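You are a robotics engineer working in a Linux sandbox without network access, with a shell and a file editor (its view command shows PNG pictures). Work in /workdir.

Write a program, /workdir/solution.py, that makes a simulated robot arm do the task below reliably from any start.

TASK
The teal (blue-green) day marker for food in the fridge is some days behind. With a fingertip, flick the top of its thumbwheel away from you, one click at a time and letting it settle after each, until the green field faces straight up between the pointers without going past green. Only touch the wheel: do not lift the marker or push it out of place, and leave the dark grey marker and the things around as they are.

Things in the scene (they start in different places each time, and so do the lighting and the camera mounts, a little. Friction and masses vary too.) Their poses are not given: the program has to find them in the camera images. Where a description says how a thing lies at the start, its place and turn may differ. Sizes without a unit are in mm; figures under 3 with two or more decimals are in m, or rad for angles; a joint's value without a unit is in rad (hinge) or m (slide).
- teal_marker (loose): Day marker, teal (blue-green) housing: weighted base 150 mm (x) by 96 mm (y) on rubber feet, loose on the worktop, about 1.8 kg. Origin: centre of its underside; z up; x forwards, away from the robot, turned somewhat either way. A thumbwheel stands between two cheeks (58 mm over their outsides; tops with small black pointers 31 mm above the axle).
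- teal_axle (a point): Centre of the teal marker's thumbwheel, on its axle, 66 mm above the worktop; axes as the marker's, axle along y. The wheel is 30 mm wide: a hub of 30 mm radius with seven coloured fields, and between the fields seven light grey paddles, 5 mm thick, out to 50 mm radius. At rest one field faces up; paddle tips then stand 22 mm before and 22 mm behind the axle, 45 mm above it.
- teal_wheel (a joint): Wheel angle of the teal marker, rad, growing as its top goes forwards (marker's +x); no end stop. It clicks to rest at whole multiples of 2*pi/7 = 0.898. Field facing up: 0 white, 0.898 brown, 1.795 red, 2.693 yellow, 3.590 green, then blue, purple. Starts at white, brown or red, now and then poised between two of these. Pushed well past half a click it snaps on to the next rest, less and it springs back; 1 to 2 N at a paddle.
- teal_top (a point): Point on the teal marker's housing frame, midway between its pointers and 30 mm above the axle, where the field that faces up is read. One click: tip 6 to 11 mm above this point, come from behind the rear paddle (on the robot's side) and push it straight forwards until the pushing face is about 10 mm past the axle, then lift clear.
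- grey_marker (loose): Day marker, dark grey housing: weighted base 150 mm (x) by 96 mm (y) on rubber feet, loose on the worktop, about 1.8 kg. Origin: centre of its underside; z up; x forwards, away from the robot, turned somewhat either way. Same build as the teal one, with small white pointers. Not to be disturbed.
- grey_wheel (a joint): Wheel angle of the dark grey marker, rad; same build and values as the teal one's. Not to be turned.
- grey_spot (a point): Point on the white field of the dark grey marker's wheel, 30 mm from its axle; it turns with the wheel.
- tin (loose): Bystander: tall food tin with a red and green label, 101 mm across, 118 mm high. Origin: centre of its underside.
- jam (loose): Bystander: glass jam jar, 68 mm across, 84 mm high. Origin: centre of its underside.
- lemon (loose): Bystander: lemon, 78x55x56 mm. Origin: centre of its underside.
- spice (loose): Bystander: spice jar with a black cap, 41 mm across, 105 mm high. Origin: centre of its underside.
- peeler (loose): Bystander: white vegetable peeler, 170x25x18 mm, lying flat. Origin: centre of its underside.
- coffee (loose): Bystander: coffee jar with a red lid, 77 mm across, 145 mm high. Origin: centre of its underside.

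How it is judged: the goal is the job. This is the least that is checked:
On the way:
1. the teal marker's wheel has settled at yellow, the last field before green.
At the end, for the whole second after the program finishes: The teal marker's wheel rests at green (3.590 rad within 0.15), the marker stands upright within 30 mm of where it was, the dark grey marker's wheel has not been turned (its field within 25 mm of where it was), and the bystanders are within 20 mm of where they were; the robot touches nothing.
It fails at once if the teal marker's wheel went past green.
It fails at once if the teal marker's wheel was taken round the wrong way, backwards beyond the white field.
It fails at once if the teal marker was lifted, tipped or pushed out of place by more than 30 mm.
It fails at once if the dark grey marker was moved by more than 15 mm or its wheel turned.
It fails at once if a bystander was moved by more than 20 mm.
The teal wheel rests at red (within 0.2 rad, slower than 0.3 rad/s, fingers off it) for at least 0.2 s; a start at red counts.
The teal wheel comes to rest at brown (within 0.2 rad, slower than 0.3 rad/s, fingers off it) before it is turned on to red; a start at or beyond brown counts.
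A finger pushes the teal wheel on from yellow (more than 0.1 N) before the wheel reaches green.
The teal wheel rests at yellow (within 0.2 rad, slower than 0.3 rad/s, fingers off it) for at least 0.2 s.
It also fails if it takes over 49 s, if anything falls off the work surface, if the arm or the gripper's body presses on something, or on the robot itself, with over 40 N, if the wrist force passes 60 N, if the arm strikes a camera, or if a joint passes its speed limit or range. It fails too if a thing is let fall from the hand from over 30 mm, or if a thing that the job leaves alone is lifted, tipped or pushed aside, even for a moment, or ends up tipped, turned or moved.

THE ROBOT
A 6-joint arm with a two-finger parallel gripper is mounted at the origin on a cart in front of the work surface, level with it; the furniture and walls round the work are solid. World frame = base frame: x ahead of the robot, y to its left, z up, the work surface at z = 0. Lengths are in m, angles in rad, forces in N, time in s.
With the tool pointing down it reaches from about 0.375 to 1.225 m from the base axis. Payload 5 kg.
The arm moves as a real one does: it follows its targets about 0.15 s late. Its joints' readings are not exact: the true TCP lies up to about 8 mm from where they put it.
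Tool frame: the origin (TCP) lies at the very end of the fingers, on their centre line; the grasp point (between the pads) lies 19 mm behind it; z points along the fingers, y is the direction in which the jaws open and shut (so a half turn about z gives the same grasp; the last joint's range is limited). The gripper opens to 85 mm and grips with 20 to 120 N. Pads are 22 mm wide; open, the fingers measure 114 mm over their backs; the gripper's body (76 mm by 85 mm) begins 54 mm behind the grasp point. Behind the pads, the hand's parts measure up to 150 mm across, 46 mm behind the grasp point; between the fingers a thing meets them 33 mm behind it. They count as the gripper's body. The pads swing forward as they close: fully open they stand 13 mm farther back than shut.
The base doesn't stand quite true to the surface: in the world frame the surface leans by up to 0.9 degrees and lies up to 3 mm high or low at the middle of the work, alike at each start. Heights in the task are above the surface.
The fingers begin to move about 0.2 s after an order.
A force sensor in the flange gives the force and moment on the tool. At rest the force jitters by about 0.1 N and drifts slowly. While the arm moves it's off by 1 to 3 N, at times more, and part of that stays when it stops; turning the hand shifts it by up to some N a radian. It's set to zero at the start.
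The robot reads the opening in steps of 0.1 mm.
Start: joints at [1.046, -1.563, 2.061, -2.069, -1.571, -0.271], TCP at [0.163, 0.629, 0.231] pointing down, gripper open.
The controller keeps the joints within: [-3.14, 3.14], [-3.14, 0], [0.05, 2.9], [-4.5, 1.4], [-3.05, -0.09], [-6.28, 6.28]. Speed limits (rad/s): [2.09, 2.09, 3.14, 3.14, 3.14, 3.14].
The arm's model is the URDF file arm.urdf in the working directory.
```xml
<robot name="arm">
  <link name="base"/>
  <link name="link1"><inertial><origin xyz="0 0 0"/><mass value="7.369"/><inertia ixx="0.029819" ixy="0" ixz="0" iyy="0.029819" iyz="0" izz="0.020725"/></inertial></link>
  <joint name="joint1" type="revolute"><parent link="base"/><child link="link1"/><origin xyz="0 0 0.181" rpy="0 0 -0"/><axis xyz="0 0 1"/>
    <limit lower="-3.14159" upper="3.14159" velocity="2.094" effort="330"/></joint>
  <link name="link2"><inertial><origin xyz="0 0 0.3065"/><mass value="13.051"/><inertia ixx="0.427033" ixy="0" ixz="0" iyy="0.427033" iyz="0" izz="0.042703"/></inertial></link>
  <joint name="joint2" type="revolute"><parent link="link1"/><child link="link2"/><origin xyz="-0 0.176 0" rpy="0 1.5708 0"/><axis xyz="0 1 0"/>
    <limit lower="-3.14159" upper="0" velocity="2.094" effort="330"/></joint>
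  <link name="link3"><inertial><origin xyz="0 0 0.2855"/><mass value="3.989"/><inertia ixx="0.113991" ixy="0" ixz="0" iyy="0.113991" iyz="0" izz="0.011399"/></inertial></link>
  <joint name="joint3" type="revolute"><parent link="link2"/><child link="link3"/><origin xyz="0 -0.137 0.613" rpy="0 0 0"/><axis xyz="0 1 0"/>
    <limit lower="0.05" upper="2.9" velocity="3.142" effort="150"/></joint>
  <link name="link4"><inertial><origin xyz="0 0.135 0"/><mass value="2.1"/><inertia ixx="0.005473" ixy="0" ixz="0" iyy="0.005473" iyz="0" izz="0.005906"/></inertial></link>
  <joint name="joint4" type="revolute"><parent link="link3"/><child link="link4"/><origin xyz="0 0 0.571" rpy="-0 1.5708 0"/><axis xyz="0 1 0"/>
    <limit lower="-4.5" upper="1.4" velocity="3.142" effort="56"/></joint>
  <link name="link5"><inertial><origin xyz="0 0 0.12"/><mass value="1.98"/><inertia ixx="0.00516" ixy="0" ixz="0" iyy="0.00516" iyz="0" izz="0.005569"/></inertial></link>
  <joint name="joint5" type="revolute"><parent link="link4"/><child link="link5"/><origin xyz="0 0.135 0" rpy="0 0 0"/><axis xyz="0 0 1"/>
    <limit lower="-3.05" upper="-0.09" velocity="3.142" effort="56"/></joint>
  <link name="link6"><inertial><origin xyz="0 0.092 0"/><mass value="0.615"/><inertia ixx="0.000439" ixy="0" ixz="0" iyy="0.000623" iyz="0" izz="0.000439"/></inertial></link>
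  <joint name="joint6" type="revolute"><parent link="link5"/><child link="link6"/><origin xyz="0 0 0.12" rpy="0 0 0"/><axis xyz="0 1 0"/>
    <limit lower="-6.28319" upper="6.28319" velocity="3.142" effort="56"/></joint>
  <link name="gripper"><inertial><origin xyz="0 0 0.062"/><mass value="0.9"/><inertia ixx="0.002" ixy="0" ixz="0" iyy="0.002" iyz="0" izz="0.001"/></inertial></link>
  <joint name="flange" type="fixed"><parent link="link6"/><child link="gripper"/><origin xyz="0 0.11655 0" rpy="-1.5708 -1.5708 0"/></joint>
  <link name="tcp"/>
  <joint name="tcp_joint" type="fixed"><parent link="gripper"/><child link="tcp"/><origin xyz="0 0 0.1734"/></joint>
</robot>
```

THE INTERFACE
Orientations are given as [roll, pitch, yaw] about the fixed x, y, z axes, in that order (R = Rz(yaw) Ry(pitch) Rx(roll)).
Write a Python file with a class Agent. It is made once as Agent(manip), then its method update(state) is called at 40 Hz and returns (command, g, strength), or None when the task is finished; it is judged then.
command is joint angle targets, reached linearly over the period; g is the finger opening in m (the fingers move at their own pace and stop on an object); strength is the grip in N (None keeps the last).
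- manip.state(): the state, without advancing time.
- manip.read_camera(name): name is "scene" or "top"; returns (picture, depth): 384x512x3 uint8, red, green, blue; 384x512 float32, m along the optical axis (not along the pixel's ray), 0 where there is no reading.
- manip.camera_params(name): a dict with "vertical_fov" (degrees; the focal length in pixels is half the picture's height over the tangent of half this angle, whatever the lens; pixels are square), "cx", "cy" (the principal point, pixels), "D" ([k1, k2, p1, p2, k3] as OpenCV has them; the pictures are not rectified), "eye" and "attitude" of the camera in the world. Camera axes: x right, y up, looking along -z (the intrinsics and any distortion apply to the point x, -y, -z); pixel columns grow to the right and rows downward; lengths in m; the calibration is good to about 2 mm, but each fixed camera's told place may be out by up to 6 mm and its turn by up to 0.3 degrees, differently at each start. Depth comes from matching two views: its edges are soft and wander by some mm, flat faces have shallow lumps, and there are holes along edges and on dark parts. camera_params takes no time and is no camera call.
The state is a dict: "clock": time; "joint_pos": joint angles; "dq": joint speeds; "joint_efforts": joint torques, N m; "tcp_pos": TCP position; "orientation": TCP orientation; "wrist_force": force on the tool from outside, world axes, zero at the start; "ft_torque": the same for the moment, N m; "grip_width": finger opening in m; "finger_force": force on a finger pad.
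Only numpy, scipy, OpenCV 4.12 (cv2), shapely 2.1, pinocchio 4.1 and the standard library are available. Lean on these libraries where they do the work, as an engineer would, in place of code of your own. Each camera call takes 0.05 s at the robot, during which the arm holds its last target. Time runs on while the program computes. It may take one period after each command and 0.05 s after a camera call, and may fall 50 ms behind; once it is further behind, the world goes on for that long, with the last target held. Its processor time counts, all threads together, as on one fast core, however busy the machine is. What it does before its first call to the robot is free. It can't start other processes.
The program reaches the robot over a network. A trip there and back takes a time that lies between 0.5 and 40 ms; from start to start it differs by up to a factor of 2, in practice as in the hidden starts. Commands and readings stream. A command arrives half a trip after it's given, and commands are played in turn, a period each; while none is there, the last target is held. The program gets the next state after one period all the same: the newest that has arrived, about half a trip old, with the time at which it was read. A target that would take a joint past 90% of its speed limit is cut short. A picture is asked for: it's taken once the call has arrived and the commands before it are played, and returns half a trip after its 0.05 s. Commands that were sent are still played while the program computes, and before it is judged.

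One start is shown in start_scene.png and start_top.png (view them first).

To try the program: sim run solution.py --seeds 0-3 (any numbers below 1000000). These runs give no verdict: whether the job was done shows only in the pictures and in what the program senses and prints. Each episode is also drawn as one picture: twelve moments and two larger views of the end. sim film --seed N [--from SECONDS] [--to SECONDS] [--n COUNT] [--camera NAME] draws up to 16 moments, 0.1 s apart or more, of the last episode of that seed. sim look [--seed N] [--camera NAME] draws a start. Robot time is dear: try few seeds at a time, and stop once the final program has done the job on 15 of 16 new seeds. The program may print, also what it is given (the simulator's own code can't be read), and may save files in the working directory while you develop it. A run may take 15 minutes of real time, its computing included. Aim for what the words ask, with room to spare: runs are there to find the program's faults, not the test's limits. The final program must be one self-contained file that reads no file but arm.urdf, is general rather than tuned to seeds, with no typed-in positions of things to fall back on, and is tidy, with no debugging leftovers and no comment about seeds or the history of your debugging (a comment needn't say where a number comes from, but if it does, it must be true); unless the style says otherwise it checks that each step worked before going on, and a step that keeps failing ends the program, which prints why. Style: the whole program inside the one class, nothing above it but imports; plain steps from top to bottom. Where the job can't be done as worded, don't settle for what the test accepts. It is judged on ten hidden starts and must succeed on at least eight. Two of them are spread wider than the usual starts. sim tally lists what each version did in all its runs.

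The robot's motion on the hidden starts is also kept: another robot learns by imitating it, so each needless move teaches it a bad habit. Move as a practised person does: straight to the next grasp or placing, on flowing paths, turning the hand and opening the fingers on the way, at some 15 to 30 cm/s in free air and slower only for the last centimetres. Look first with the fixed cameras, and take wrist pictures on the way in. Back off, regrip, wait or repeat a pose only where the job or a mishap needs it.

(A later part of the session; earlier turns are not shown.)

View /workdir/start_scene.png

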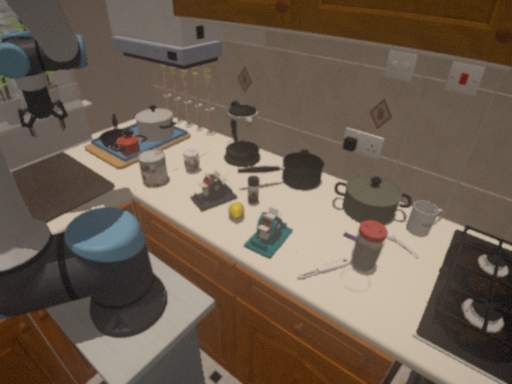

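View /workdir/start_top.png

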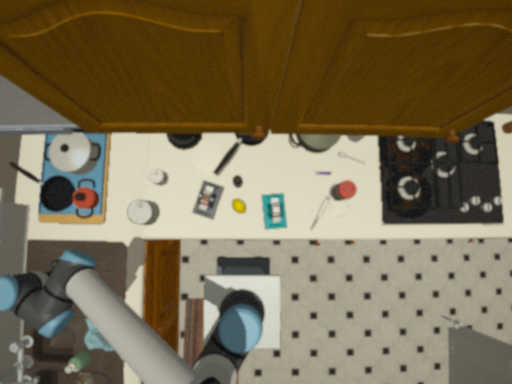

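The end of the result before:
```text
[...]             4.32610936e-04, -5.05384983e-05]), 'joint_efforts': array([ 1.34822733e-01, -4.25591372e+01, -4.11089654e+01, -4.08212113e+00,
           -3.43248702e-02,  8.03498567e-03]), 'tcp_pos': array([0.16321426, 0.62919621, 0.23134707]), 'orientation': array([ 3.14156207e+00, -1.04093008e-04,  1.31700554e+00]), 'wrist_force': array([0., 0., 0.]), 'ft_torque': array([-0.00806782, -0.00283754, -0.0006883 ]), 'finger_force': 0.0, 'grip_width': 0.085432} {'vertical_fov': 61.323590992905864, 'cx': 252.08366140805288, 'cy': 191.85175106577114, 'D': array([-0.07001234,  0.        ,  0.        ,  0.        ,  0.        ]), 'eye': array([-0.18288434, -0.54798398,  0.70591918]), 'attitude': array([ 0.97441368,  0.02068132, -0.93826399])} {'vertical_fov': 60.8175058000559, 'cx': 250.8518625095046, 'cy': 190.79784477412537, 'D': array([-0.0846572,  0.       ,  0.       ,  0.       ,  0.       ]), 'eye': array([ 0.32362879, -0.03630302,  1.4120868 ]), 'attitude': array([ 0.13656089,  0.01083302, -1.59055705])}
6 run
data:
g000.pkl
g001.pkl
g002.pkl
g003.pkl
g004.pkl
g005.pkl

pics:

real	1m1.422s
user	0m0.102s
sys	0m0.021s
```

```bash
cd /workdir; cat > common.py <<'E'
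import numpy as np, cv2, pickle
from scipy.spatial.transform import Rotation as Rot
def cam(p):
    f=192/np.tan(np.radians(p['vertical_fov'])/2)
    K=np.array([[f,0,p['cx']],[0,f,p['cy']],[0,0,1]])
    R=Rot.from_euler('xyz',p['attitude']).as_matrix()@np.diag([1,-1,-1])
    return K,np.array(p['D']),R,np.array(p['eye'])
def cloud(p,d):
    K,D,R,e=cam(p)
    u,v=np.meshgrid(np.arange(512.),np.arange(384.))
    n=cv2.undistortPoints(np.stack([u,v],-1).reshape(-1,1,2),K,D).reshape(384,512,2)
    ray=np.dstack([n,np.ones((384,512))])@R.T
    return e+ray*d[...,None]
def proj(p,X):
    K,D,R,e=cam(p)
    return cv2.projectPoints(((X-e)@R).reshape(-1,1,3),np.zeros(3),np.zeros(3),K,D)[0].reshape(-1,2)
E
cat > v1.py <<'E'
from common import *
rows=[];full=[]
for k in range(6):
    d=pickle.load(open(f'data/g{k:03d}.pkl','rb'))
    im,dp=d['top'][0]; P=cloud(d['top_p'],dp)
    h=cv2.cvtColor(im,cv2.COLOR_RGB2HSV)
    m=(h[...,0]>80)&(h[...,0]<96)&(h[...,1]>120)&(dp>0)&(P[...,2]>-.02)&(P[...,2]<.11)&(P[...,0]>.35)
    c=np.median(P[m],0);print(k,c,m.sum())
    r=[]
    for n in('scene','top'):
        im,dp=d[n][0];P=cloud(d[n+'_p'],dp)
        u,v=proj(d[n+'_p'],np.array([c[0],c[1],.04]))[0].astype(int)
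        s=np.s_[v-32:v+32,u-32:u+32]
        r.append(cv2.resize(im[s][...,::-1],None,fx=5,fy=5,interpolation=cv2.INTER_NEAREST))
        z=cv2.applyColorMap(np.clip((P[s][...,2]+.01)/.13*255,0,255).astype(np.uint8),cv2.COLORMAP_TURBO);z[dp[s]==0]=0
        r.append(cv2.resize(z,None,fx=5,fy=5,interpolation=cv2.INTER_NEAREST))
    rows.append(cv2.vconcat(r));full.append(cv2.vconcat([d['scene'][0][0],d['top'][0][0]])[...,::-1])
cv2.imwrite('z.png',cv2.hconcat(rows))
cv2.imwrite('z2.png',cv2.vconcat([cv2.hconcat(full[:3]),cv2.hconcat(full[3:])]))
E
python3 v1.py
```

View /workdir/z.png

View /workdir/z2.png

```text
0 [0.40716458 0.15356758 0.01895022] 297
1 [0.41049179 0.15348522 0.0221456 ] 341
2 [ 0.52443381 -0.05902391  0.01618843] 354
3 [ 0.43222045 -0.20669086  0.0207372 ] 363
4 [ 0.40928496 -0.0818613   0.01970607] 336
5 [0.41648913 0.12622055 0.01134581] 314
```

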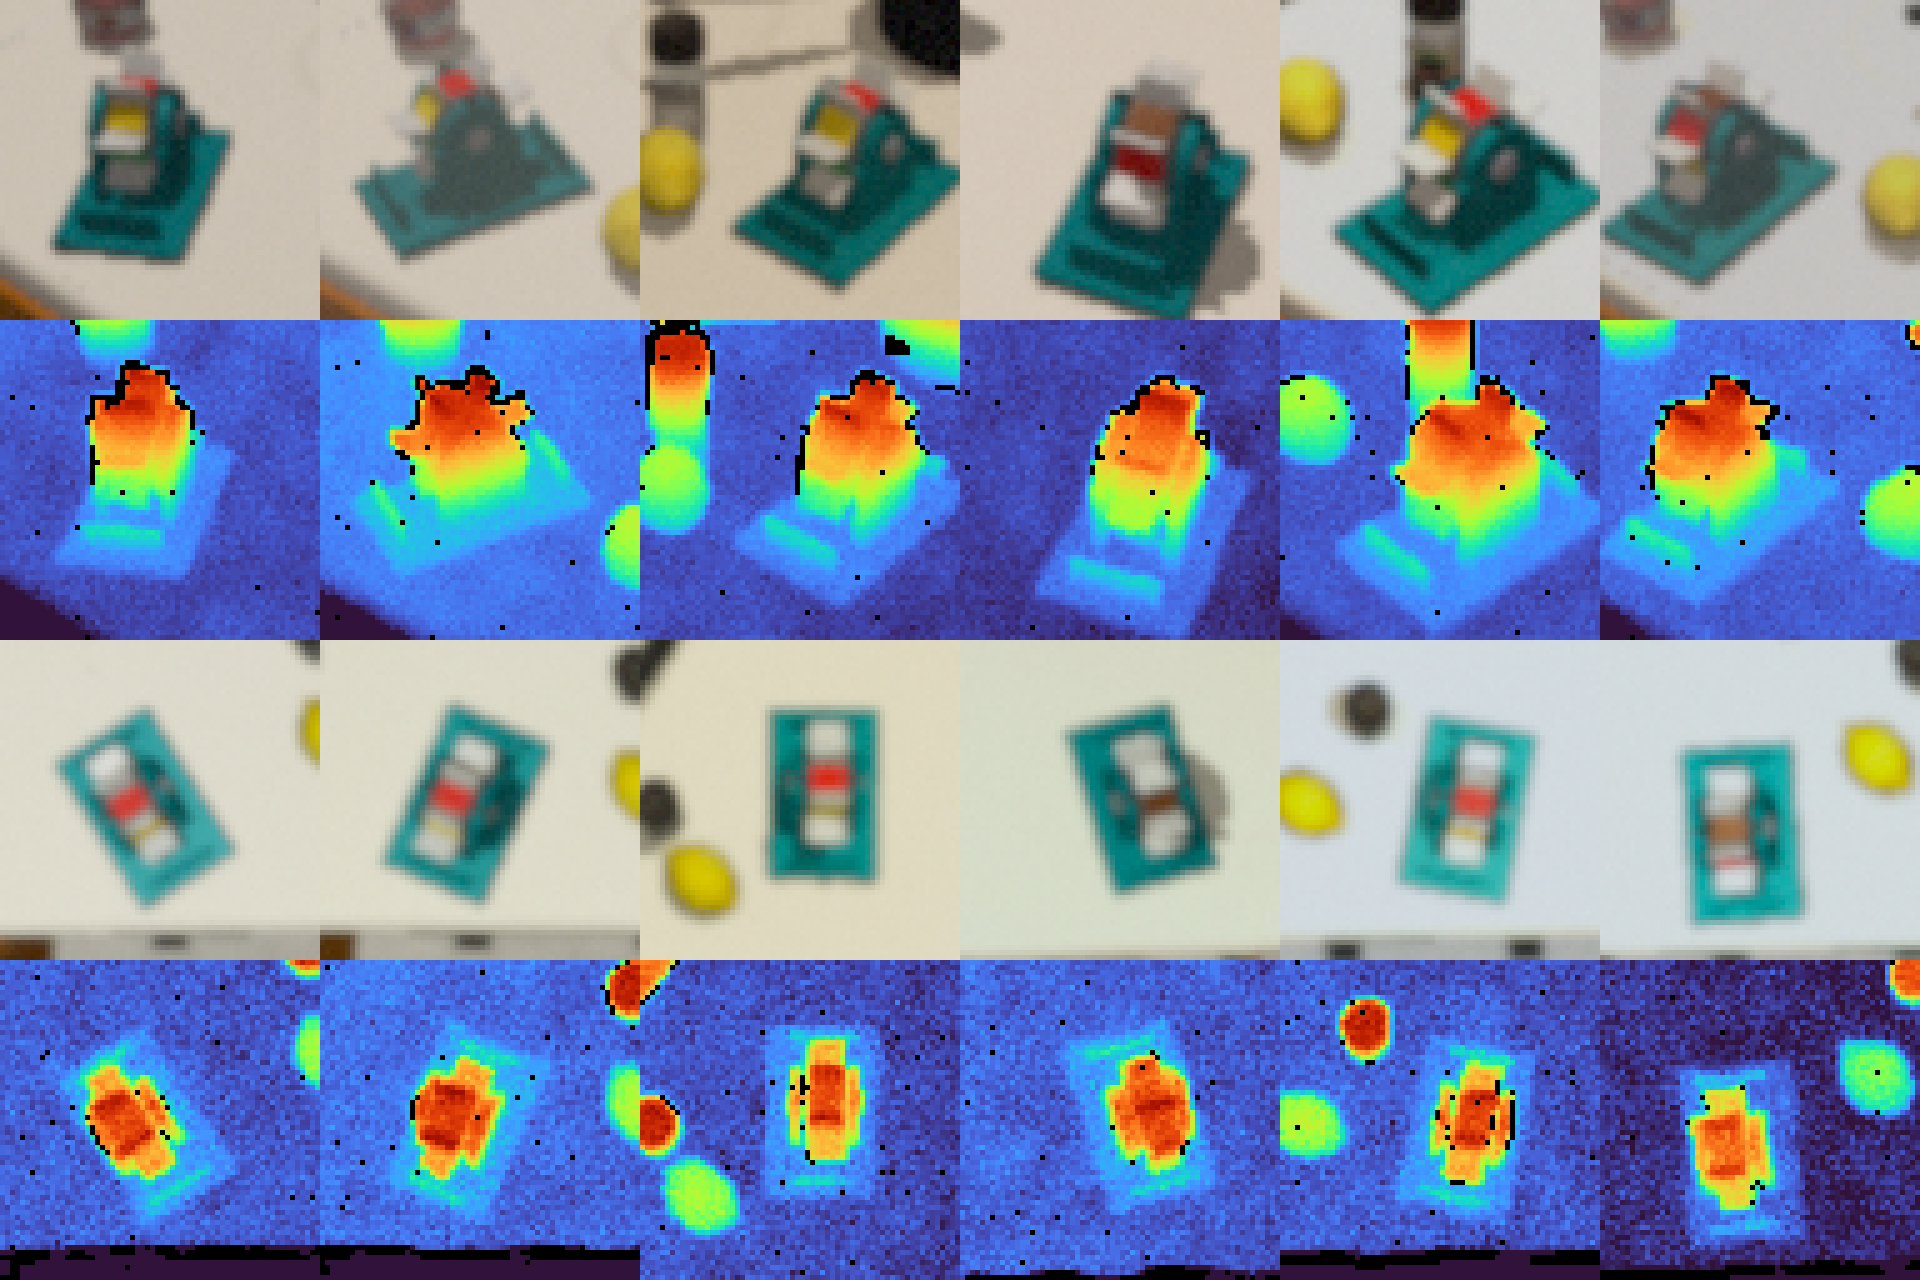

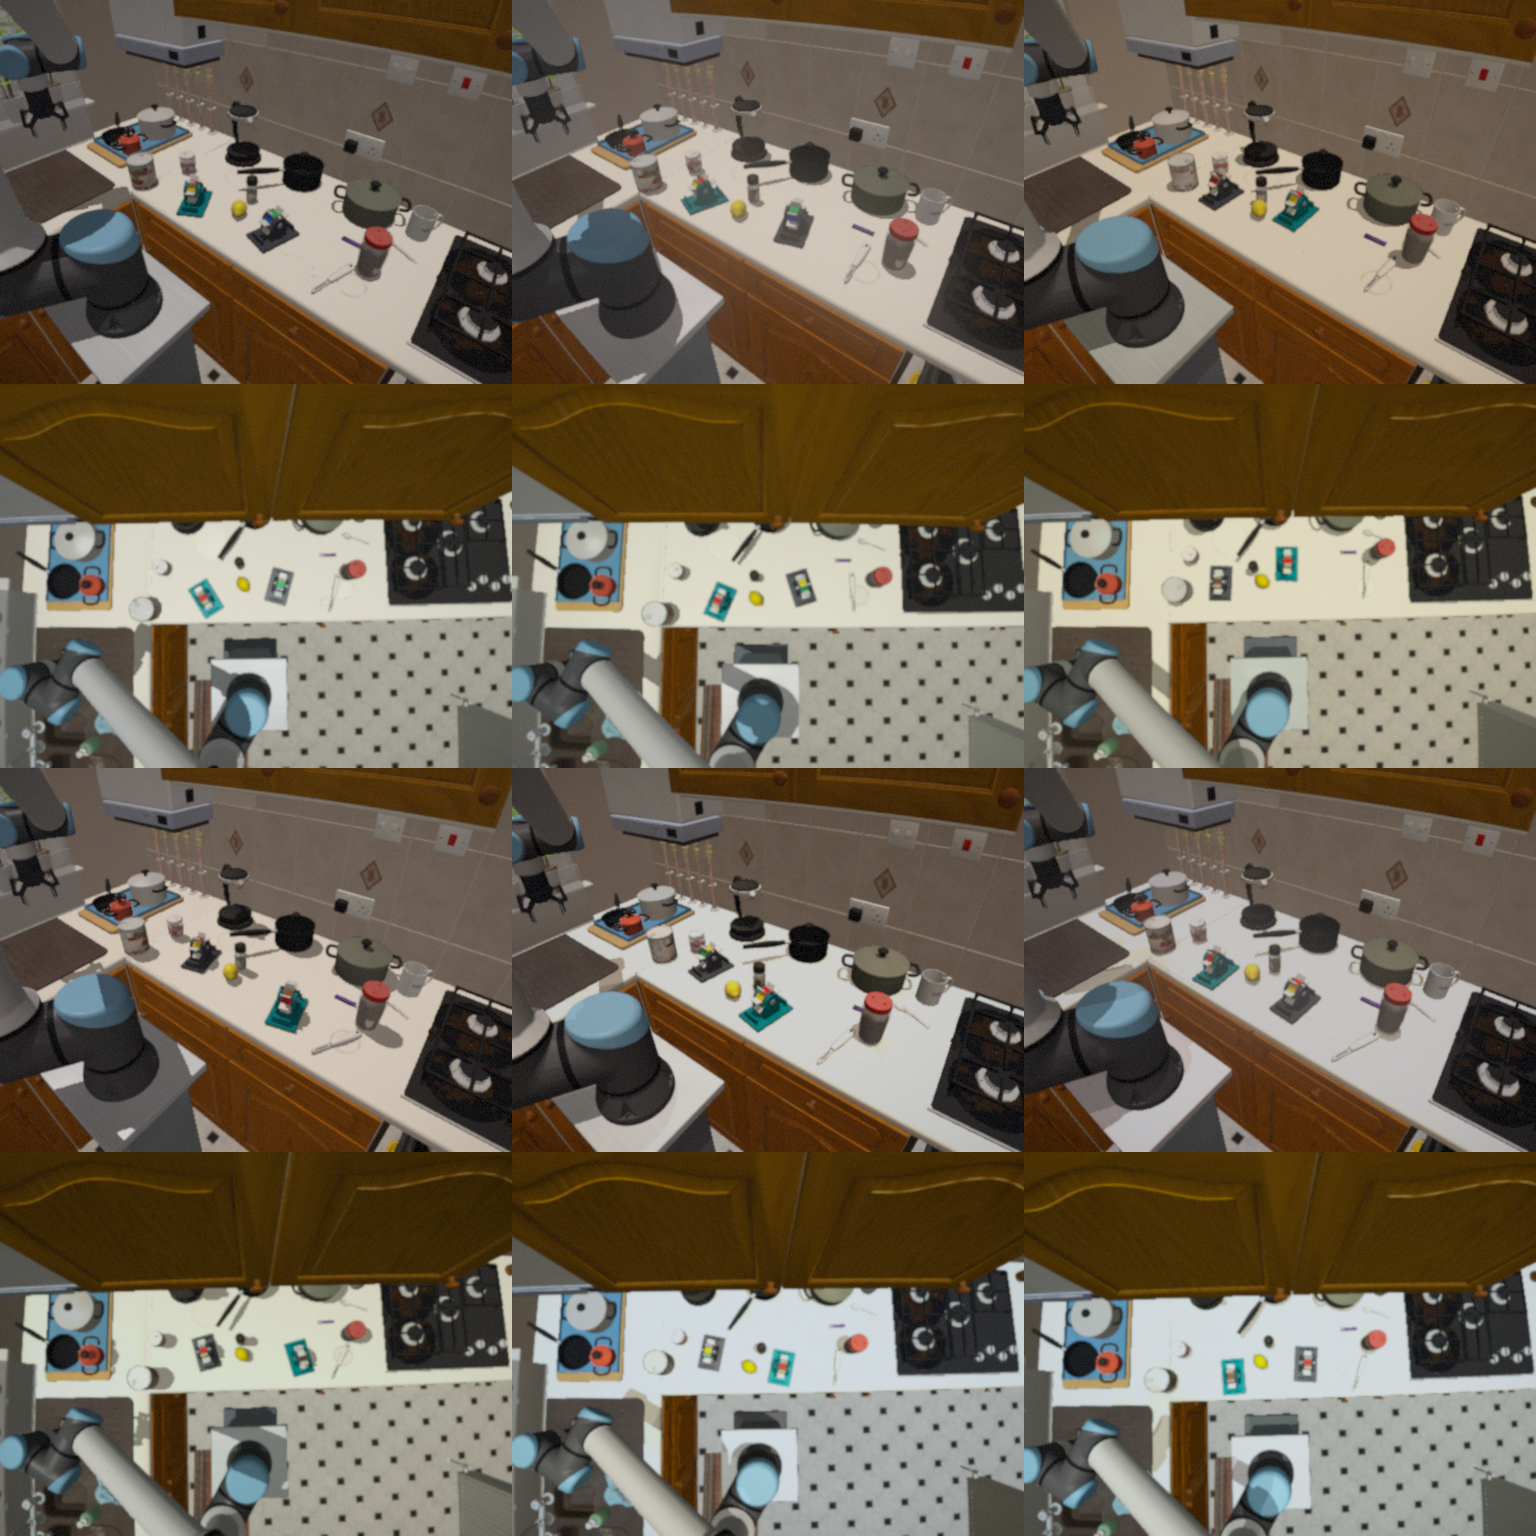

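```bash
cd /workdir; cat > v2.py <<'E'
from common import *
allp=[];allc=[]
for k in range(6):
    d=pickle.load(open(f'data/g{k:03d}.pkl','rb'))
    for n in ('top','scene'):
        im,dp=d[n][0]; P=cloud(d[n+'_p'],dp)
        h=cv2.cvtColor(im,cv2.COLOR_RGB2HSV)
        t=(dp>0)&(abs(P[...,2])<.02)&(P[...,0]>.34)&(P[...,0]<.7)&(abs(P[...,1])<.4)&(h[...,2]>140)
        Q=P[t]
        for i in range(4):
            A=np.c_[Q[:,0]-.45,Q[:,1],np.ones(len(Q))];w=np.linalg.lstsq(A,Q[:,2],rcond=None)[0];r=Q[:,2]-A@w;Q=Q[abs(r)<2.5*r.std()]
        m=(h[...,0]>78)&(h[...,0]<98)&(h[...,1]>70)&(dp>0)&(P[...,2]>-.02)&(P[...,2]<.11)&(P[...,0]>.32)&(abs(P[...,1])<.35)
        Z=P[...,2]-(w[0]*(P[...,0]-.45)+w[1]*P[...,1]+w[2])
        (cx,cy),(a,b),ang=cv2.minAreaRect((P[m][:,:2]*1000).astype(np.float32))
        if a<b: a,b,ang=b,a,ang-90
        ang=(ang+90)%180-90
        print(k,n,np.round(w*1000,1),round(r.std()*1000,1),np.round([cx,cy,a,b,ang],1), 'noise',np.std((d[n][0][1]-d[n][1][1])[t&(d[n][1][1]>0)])*707)
        c,s=np.cos(np.radians(ang)),np.sin(np.radians(ang))
        L=np.dstack([(P[...,0]*1000-cx)*c+(P[...,1]*1000-cy)*s,-(P[...,0]*1000-cx)*s+(P[...,1]*1000-cy)*c,Z*1000])
        g=(abs(L[...,0])<90)&(abs(L[...,1])<60)&(dp>0)&(Z<.13)&(Z>-.01)
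        if n=='scene': allp.append(L[g]);allc.append(im[g])
        if k==0:
            for z0 in np.arange(.2,1.2,.1):
                g=(dp>0)&(P[...,2]>z0)&(P[...,2]<z0+.1)&(abs(P[...,1])<.3)&(P[...,0]>.3)
                if g.sum()>10: print('   z',round(z0,1),'minx',np.percentile(P[g][:,0],1))
            g=(dp>0)&(P[...,0]<.75)&(P[...,0]>.3)&(P[...,2]>.3)&(abs(P[...,1])<.5)
            if g.any():print('cab z',np.percentile(P[g][:,2],.5))
L=np.vstack(allp);C=np.vstack(allc)
img=np.full((1400,1600,3),255,np.uint8)
for p,c in zip(L,C):
    c=tuple(int(x) for x in c[::-1])
    cv2.circle(img,(int(450+p[0]*5),int(680-p[2]*5)),2,c,-1)
    cv2.circle(img,(int(1250+p[1]*5),int(680-p[2]*5)),2,c,-1)
    if p[2]>5:cv2.circle(img,(int(450+p[0]*5),int(1050-p[1]*5)),2,c,-1)
for z in range(0,130,10): cv2.line(img,(0,680-z*5),(1600,680-z*5),(255,0,0),1)
for x in range(-80,90,10): cv2.line(img,(450+x*5,0),(450+x*5,1400),(255,150,150),1)
for x in range(-60,70,10): cv2.line(img,(1250+x*5,0),(1250+x*5,700),(255,150,150),1)
cv2.imwrite('z.png',img)
E
python3 v2.py
```

View /workdir/z.png

```text
0 top [-3.7  8.   2.6] 3.2 [407.3 174.3 141.   91.   31.3] noise 3.1147041
   z 0.3 minx 0.6224883776493412
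   z 0.4 minx 0.6086269661191859
   z 0.5 minx 0.5662825361696654
   z 0.6 minx 0.5582319878557136
   z 0.7 minx 0.5790069008555858
   z 0.8 minx 0.5799218342221995
   z 0.9 minx 0.58022773245563
   z 1.0 minx 0.5804439778736551
   z 1.1 minx 0.5800701514546003
cab z 0.5991504641354518
0 scene [ 4.  11.2 -0.5] 1.7 [600.3  62.2 453.6 409.3 -66.3] noise 2.4797778
   z 0.2 minx 0.7159976512495295
   z 0.3 minx 0.8861875296588554
   z 0.4 minx 0.8788467470880913
   z 0.5 minx 0.5771170428228654
   z 0.6 minx 0.5520170009308396
cab z 0.40287501182435836
1 top [-2.  12.6  4.2] 3.2 [413.5 172.1 142.2  88.9 -22.5] noise 3.061203
1 scene [-0.9 18.1  6.7] 1.6 [402.3 163.8 139.8  83.6 -22.4] noise 2.4147544
2 top [ 0.7 16.4  2.3] 3.1 [539.5 -74.9 142.4  85.7  -1.5] noise 3.0328815
2 scene [ 3.1 18.   1. ] 1.6 [699.2  -8.3 455.5 321.8  53.9] noise 2.2767103
3 top [ 2.6 15.   7.4] 3.1 [ 560.2 -158.6  428.7  115.6   29.2] noise 3.1274006
3 scene [ 2.7 19.5  1.1] 1.8 [557.3 -15.8 570.1 366.1  27.4] noise 2.5182533
4 top [-2.1 12.9  4. ] 3.3 [524.4 -89.5 388.4 124.8   5.5] noise 3.2041929
4 scene [ 0.8 12.2  2.7] 1.7 [610.9 -49.5 529.3 349.   40.7] noise 2.4530869
5 top [-4.  12.2 -6.4] 3.1 [395.8 149.2 145.3  92.1   3.3] noise 3.08939
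5 scene [-0.3 13.   3.5] 1.7 [391.7 143.1 142.6  88.4   0.4] noise 2.4673338
```

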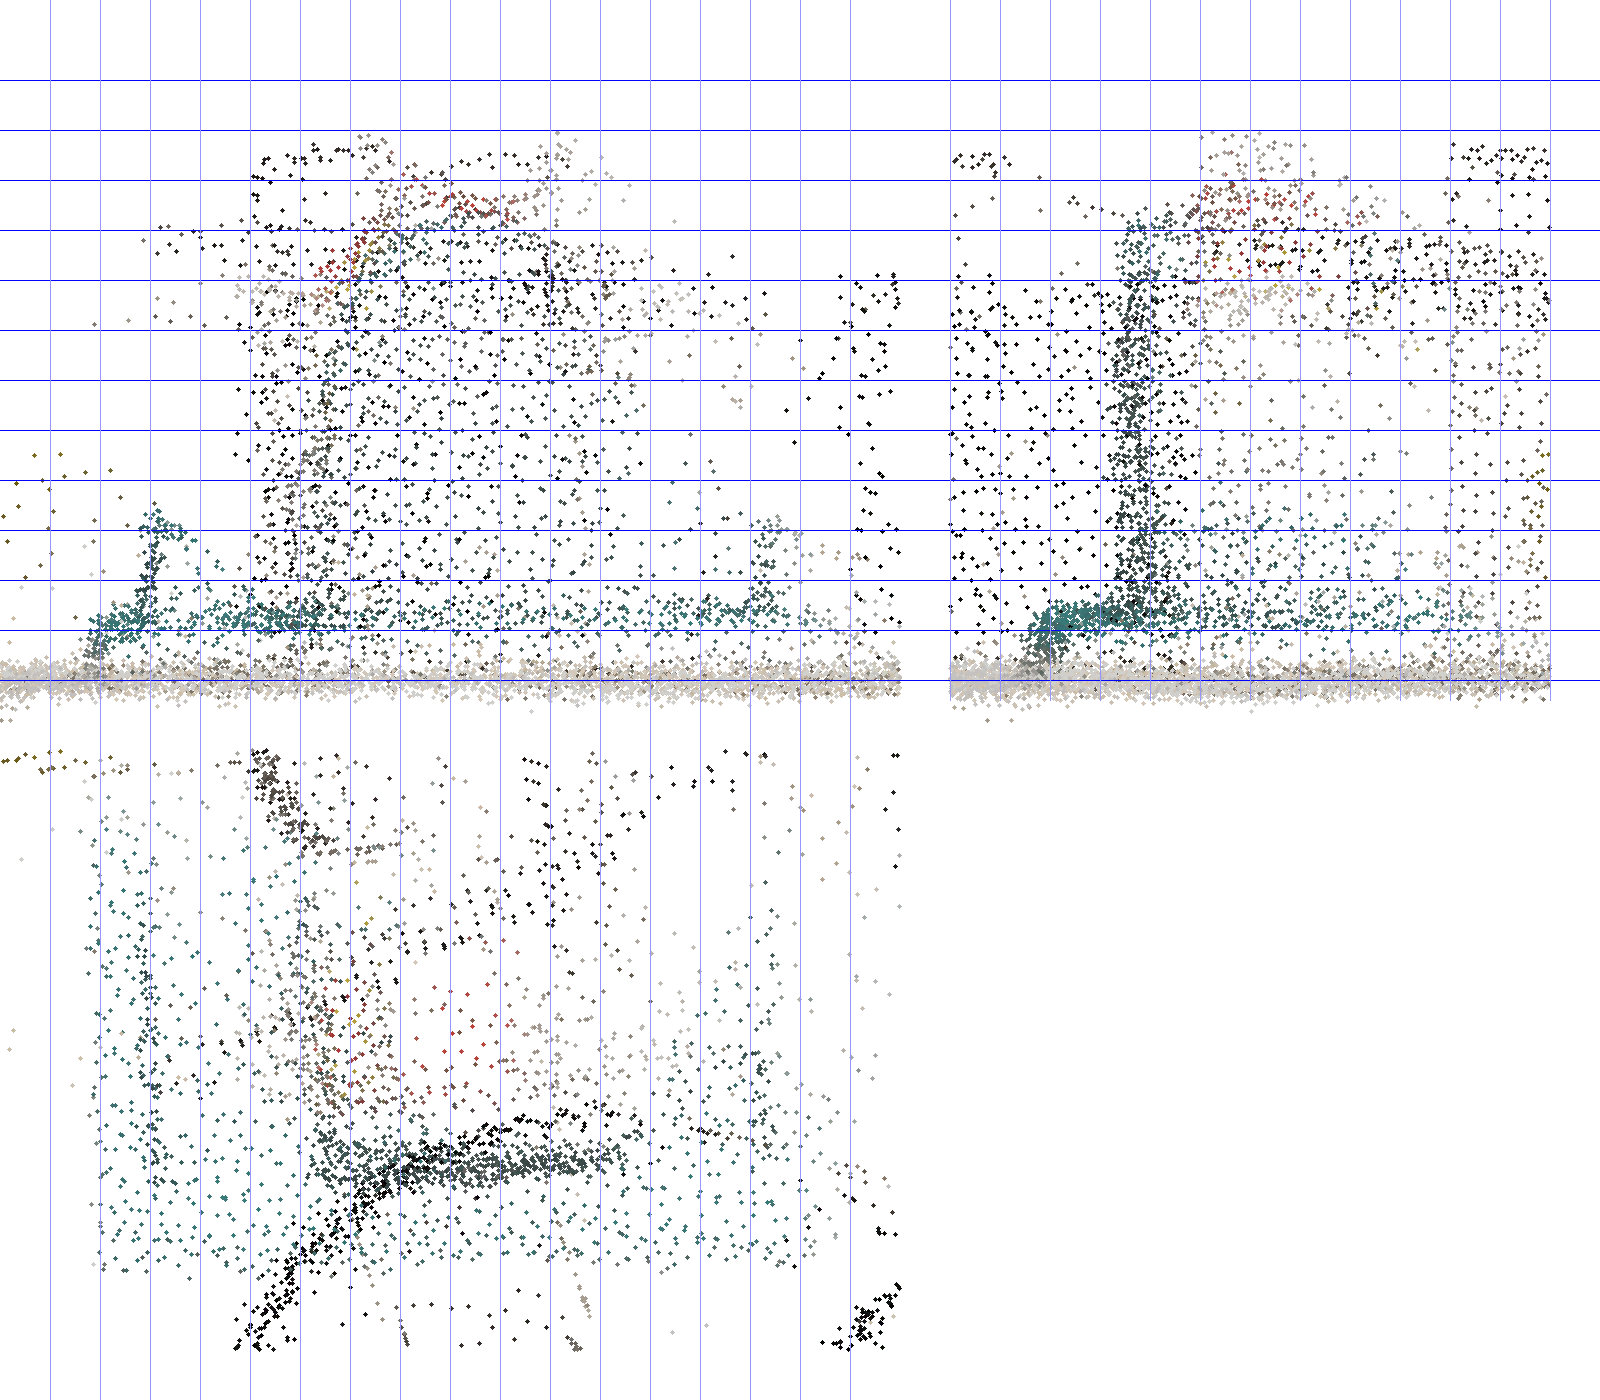

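```bash
cd /workdir; mkdir -p d2; cat > explore.py <<'E'
import numpy as np, pickle, os, cv2, pinocchio as pin
from scipy.spatial.transform import Rotation as Rot
from scipy.interpolate import CubicSpline
class Agent:
    def __init__(s, m):
        s.m=m; s.model=pin.buildModelFromUrdf('arm.urdf'); s.data=s.model.createData(); s.f=s.model.getFrameId('tcp')
        s.g=s.run(); s.log=[]; s.pics=[]
    def update(s, st):
        s.st=st; s.log.append(st)
        q=next(s.g,None)
        if q is None:
            pickle.dump(dict(log=s.log,pics=s.pics,info=s.info),open('d2/e%d.pkl'%int(abs(s.info['c'][1])*1e5),'wb')); return None
        return q,0.0,40
    def cloud(s,p,d):
        f=192/np.tan(np.radians(p['vertical_fov'])/2)
        K=np.array([[f,0,p['cx']],[0,f,p['cy']],[0,0,1]])
        R=Rot.from_euler('xyz',p['attitude']).as_matrix()@np.diag([1,-1,-1])
        u,v=np.meshgrid(np.arange(512.),np.arange(384.))
        n=cv2.undistortPoints(np.stack([u,v],-1).reshape(-1,1,2),K,p['D']).reshape(384,512,2)
        ray=np.dstack([n,np.ones((384,512))])@R.T
        return p['eye']+ray*d[...,None]
    def ik(s,p,yaw):
        T=pin.SE3(Rot.from_euler('xyz',[np.pi,0,yaw]).as_matrix(),np.array(p));q=s.q.copy()
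        for i in range(10):
            pin.framesForwardKinematics(s.model,s.data,q)
            e=pin.log6(s.data.oMf[s.f].actInv(T)).vector
            if np.linalg.norm(e)<1e-6:break
            q+=np.linalg.solve(pin.computeFrameJacobian(s.model,s.data,q,s.f),e)
        s.q=q;return q
    def go(s,pts,yaw,T):
        P=np.vstack([s.p]+pts);u=np.r_[0,np.cumsum(np.linalg.norm(np.diff(P,axis=0),axis=1))];sp=CubicSpline(u/u[-1],P);y0=s.yaw
        n=int(T*40)
        for i in range(1,n+1):
            t=i/n;t=t**3*(10-15*t+6*t*t);s.p=sp(t);s.yaw=y0+(yaw-y0)*t
            yield s.ik(s.p,s.yaw)
    def wait(s,T):
        for i in range(int(T*40)): yield s.q
    def snap(s,tag,names=('scene',)):
        s.pics.append(dict(tag=tag,st=s.st,**{n:s.m.read_camera(n) for n in names}))
    def run(s):
        s.q=s.st['joint_pos'].copy();s.p=s.st['tcp_pos'].copy();s.yaw=s.st['orientation'][2]
        s.snap('start',('scene','top'))
        im,dp=s.pics[0]['top'];P=s.cloud(s.m.camera_params('top'),dp);h=cv2.cvtColor(im,cv2.COLOR_RGB2HSV)
        m=((h[...,0]>78)&(h[...,0]<98)&(h[...,1]>70)&(dp>0)&(P[...,2]>-.02)&(P[...,2]<.11)&(P[...,0]>.3)&(abs(P[...,1])<.45))
        n,l,stt,_=cv2.connectedComponentsWithStats(cv2.dilate(m.astype(np.uint8),np.ones((3,3))));m&=l==1+np.argmax(stt[1:,4])
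        (cx,cy),(a,b),ang=cv2.minAreaRect((P[m][:,:2]*1000).astype(np.float32))
        if a<b: ang-=90
        yaw=np.radians((ang+90)%180-90);c=np.array([cx/1e3,cy/1e3,0]);ex=np.array([np.cos(yaw),np.sin(yaw),0]);ez=np.array([0,0,1.])
        s.info=dict(c=c,yaw=yaw,scene=s.m.camera_params('scene'),top=s.m.camera_params('top'));print(c,yaw)
        H=c-.05*ex+.135*ez
        yield from s.go([np.array([.37,.38,.21]),H],yaw,3.5)
        yield from s.wait(.5); s.snap('ready',('scene','top')); s.snap('ready')
        yield from s.go([c+.135*ez],yaw,.6)
        yield from s.wait(.5); s.snap('over')
        O=P[(dp>0)&(P[...,2]>.016)&(P[...,2]<.3)];best=None
        for x in np.arange(.38,.6,.02):
            for y in np.arange(-.35,.35,.02):
                d=np.hypot(O[:,0]-x,O[:,1]-y)
                if (d<.045).sum()==0 and ((d<.1)&(O[:,2]>.05)).sum()==0 and np.hypot(x,y)>.4:
                    k=np.hypot(x-c[0],y-c[1])
                    if best is None or k<best[0]:best=(k,x,y)
        print(best);F=np.array([best[1],best[2],0])
        yield from s.go([(F+c)/2+.165*ez,F+.15*ez],yaw,1.2)
        yield from s.go([F+.1*ez],yaw,.6)
        yield from s.wait(.5); s.snap('free')
        yield from s.go([F+.02*ez],yaw,.8)
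        yield from s.wait(.4);f0=s.st['wrist_force'][2]
        while s.st['wrist_force'][2]-f0<4 and s.p[2]>-.02:
            s.p=s.p-.0002*ez; yield s.ik(s.p,yaw)
        print('touch',s.st['tcp_pos'],s.st['wrist_force']);s.info['touch']=s.st['tcp_pos']
        yield from s.go([s.p+.03*ez],yaw,.5)
E
sim run explore.py --seeds 0-2; ls d2 pics
```

```text
seed 0: stopped at 11.87 s: the force at the wrist passed 60 N (11.87 s)
  peaks (forces smoothed over 0.04 s; joint_speed as a share of its limit): {'wrist_N': 62.23, 'joint_speed': 0.78}
  printed:
    [0.41305493 0.171604   0.        ] -0.3946722177503639
    (np.float64(0.46178857463391465), np.float64(0.4), np.float64(-0.2899999999999999))
    touch [ 0.40000426 -0.29000679  0.00040977] [ 3.13572364 -6.71748023 11.20285424]
seed 1: ran (13.4 s)
  peaks (forces smoothed over 0.04 s; joint_speed as a share of its limit): {'wrist_N': 53.48, 'joint_speed': 0.41}
  printed:
    [ 0.53870856 -0.07519075  0.        ] -0.026165158235865002
    (np.float64(0.1348154356049015), np.float64(0.5400000000000001), np.float64(-0.20999999999999985))
    touch [ 0.54003418 -0.21002902  0.00132229] [-12.36869402   4.47372428  17.75698521]
seed 2: stopped at 11.60 s: the force at the wrist passed 60 N (11.6 s)
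  peaks (forces smoothed over 0.04 s; joint_speed as a share of its limit): {'wrist_N': 60.16, 'joint_speed': 0.52}
  printed:
    [ 0.4406514  -0.22437622  0.        ] 0.24374035928926763
    (np.float64(0.1392053179605137), np.float64(0.5200000000000001), np.float64(-0.10999999999999976))
    touch [ 0.52003477 -0.11002539  0.00257673] [-8.67205269  1.00506696 17.59572258]
seed 0 drawn, picture: /workdir/pics/film_9_0.png
seed 1 drawn, picture: /workdir/pics/film_9_1.png
seed 2 drawn, picture: /workdir/pics/film_9_2.png
3 run
d2:
e7519.pkl

pics:
film_9_0.png
film_9_1.png
film_9_2.png
```

View /workdir/pics/film_9_1.png

```bash
cd /workdir; cat > v3.py <<'E'
from common import *
import sys
d=pickle.load(open(sys.argv[1],'rb'));p=d['info']['scene'];cols=[]
for pic in d['pics']:
    if pic['tag']=='start' or 'top' in pic: continue
    im,dp=pic['scene'];P=cloud(p,dp);t=pic['st']['tcp_pos']
    uv=proj(p,t)[0];u,v=uv.astype(int);s=np.s_[v-50:v+40,u-32:u+32]
    a=cv2.resize((255*(im[s][...,::-1]/255)**.7).astype(np.uint8),None,fx=8,fy=8,interpolation=cv2.INTER_NEAREST)
    cv2.circle(a,(int((uv[0]-u+32.5)*8),int((uv[1]-v+50.5)*8)),3,(0,0,255),-1)
    K,D,R,e=cam(p);d0=((t-e)@R)[2]
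    z=cv2.applyColorMap(np.clip((dp[s]-d0+.1)/.2*255,0,255).astype(np.uint8),cv2.COLORMAP_TURBO);z[dp[s]==0]=0
    cols.append(cv2.vconcat([a,cv2.resize(z,None,fx=8,fy=8,interpolation=cv2.INTER_NEAREST)]))
    print(pic['tag'],pic['st']['grip_width'])
cv2.imwrite('z.png',cv2.hconcat(cols))
E
python3 v3.py d2/e7519.pkl
```

View /workdir/z.png

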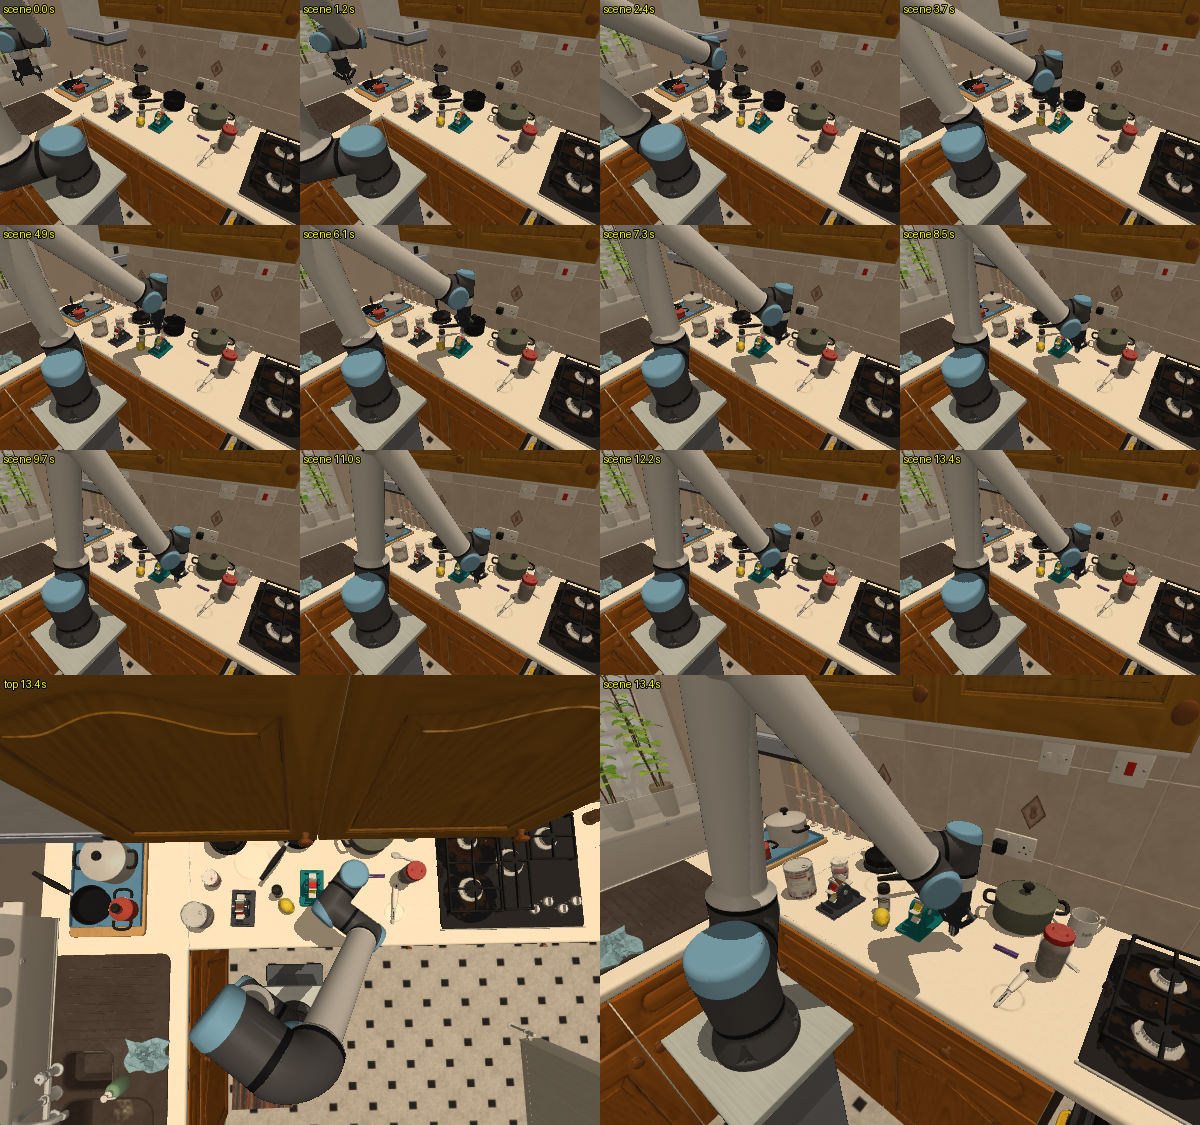

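```text
ready 0.0
over 0.0
free 0.0
```

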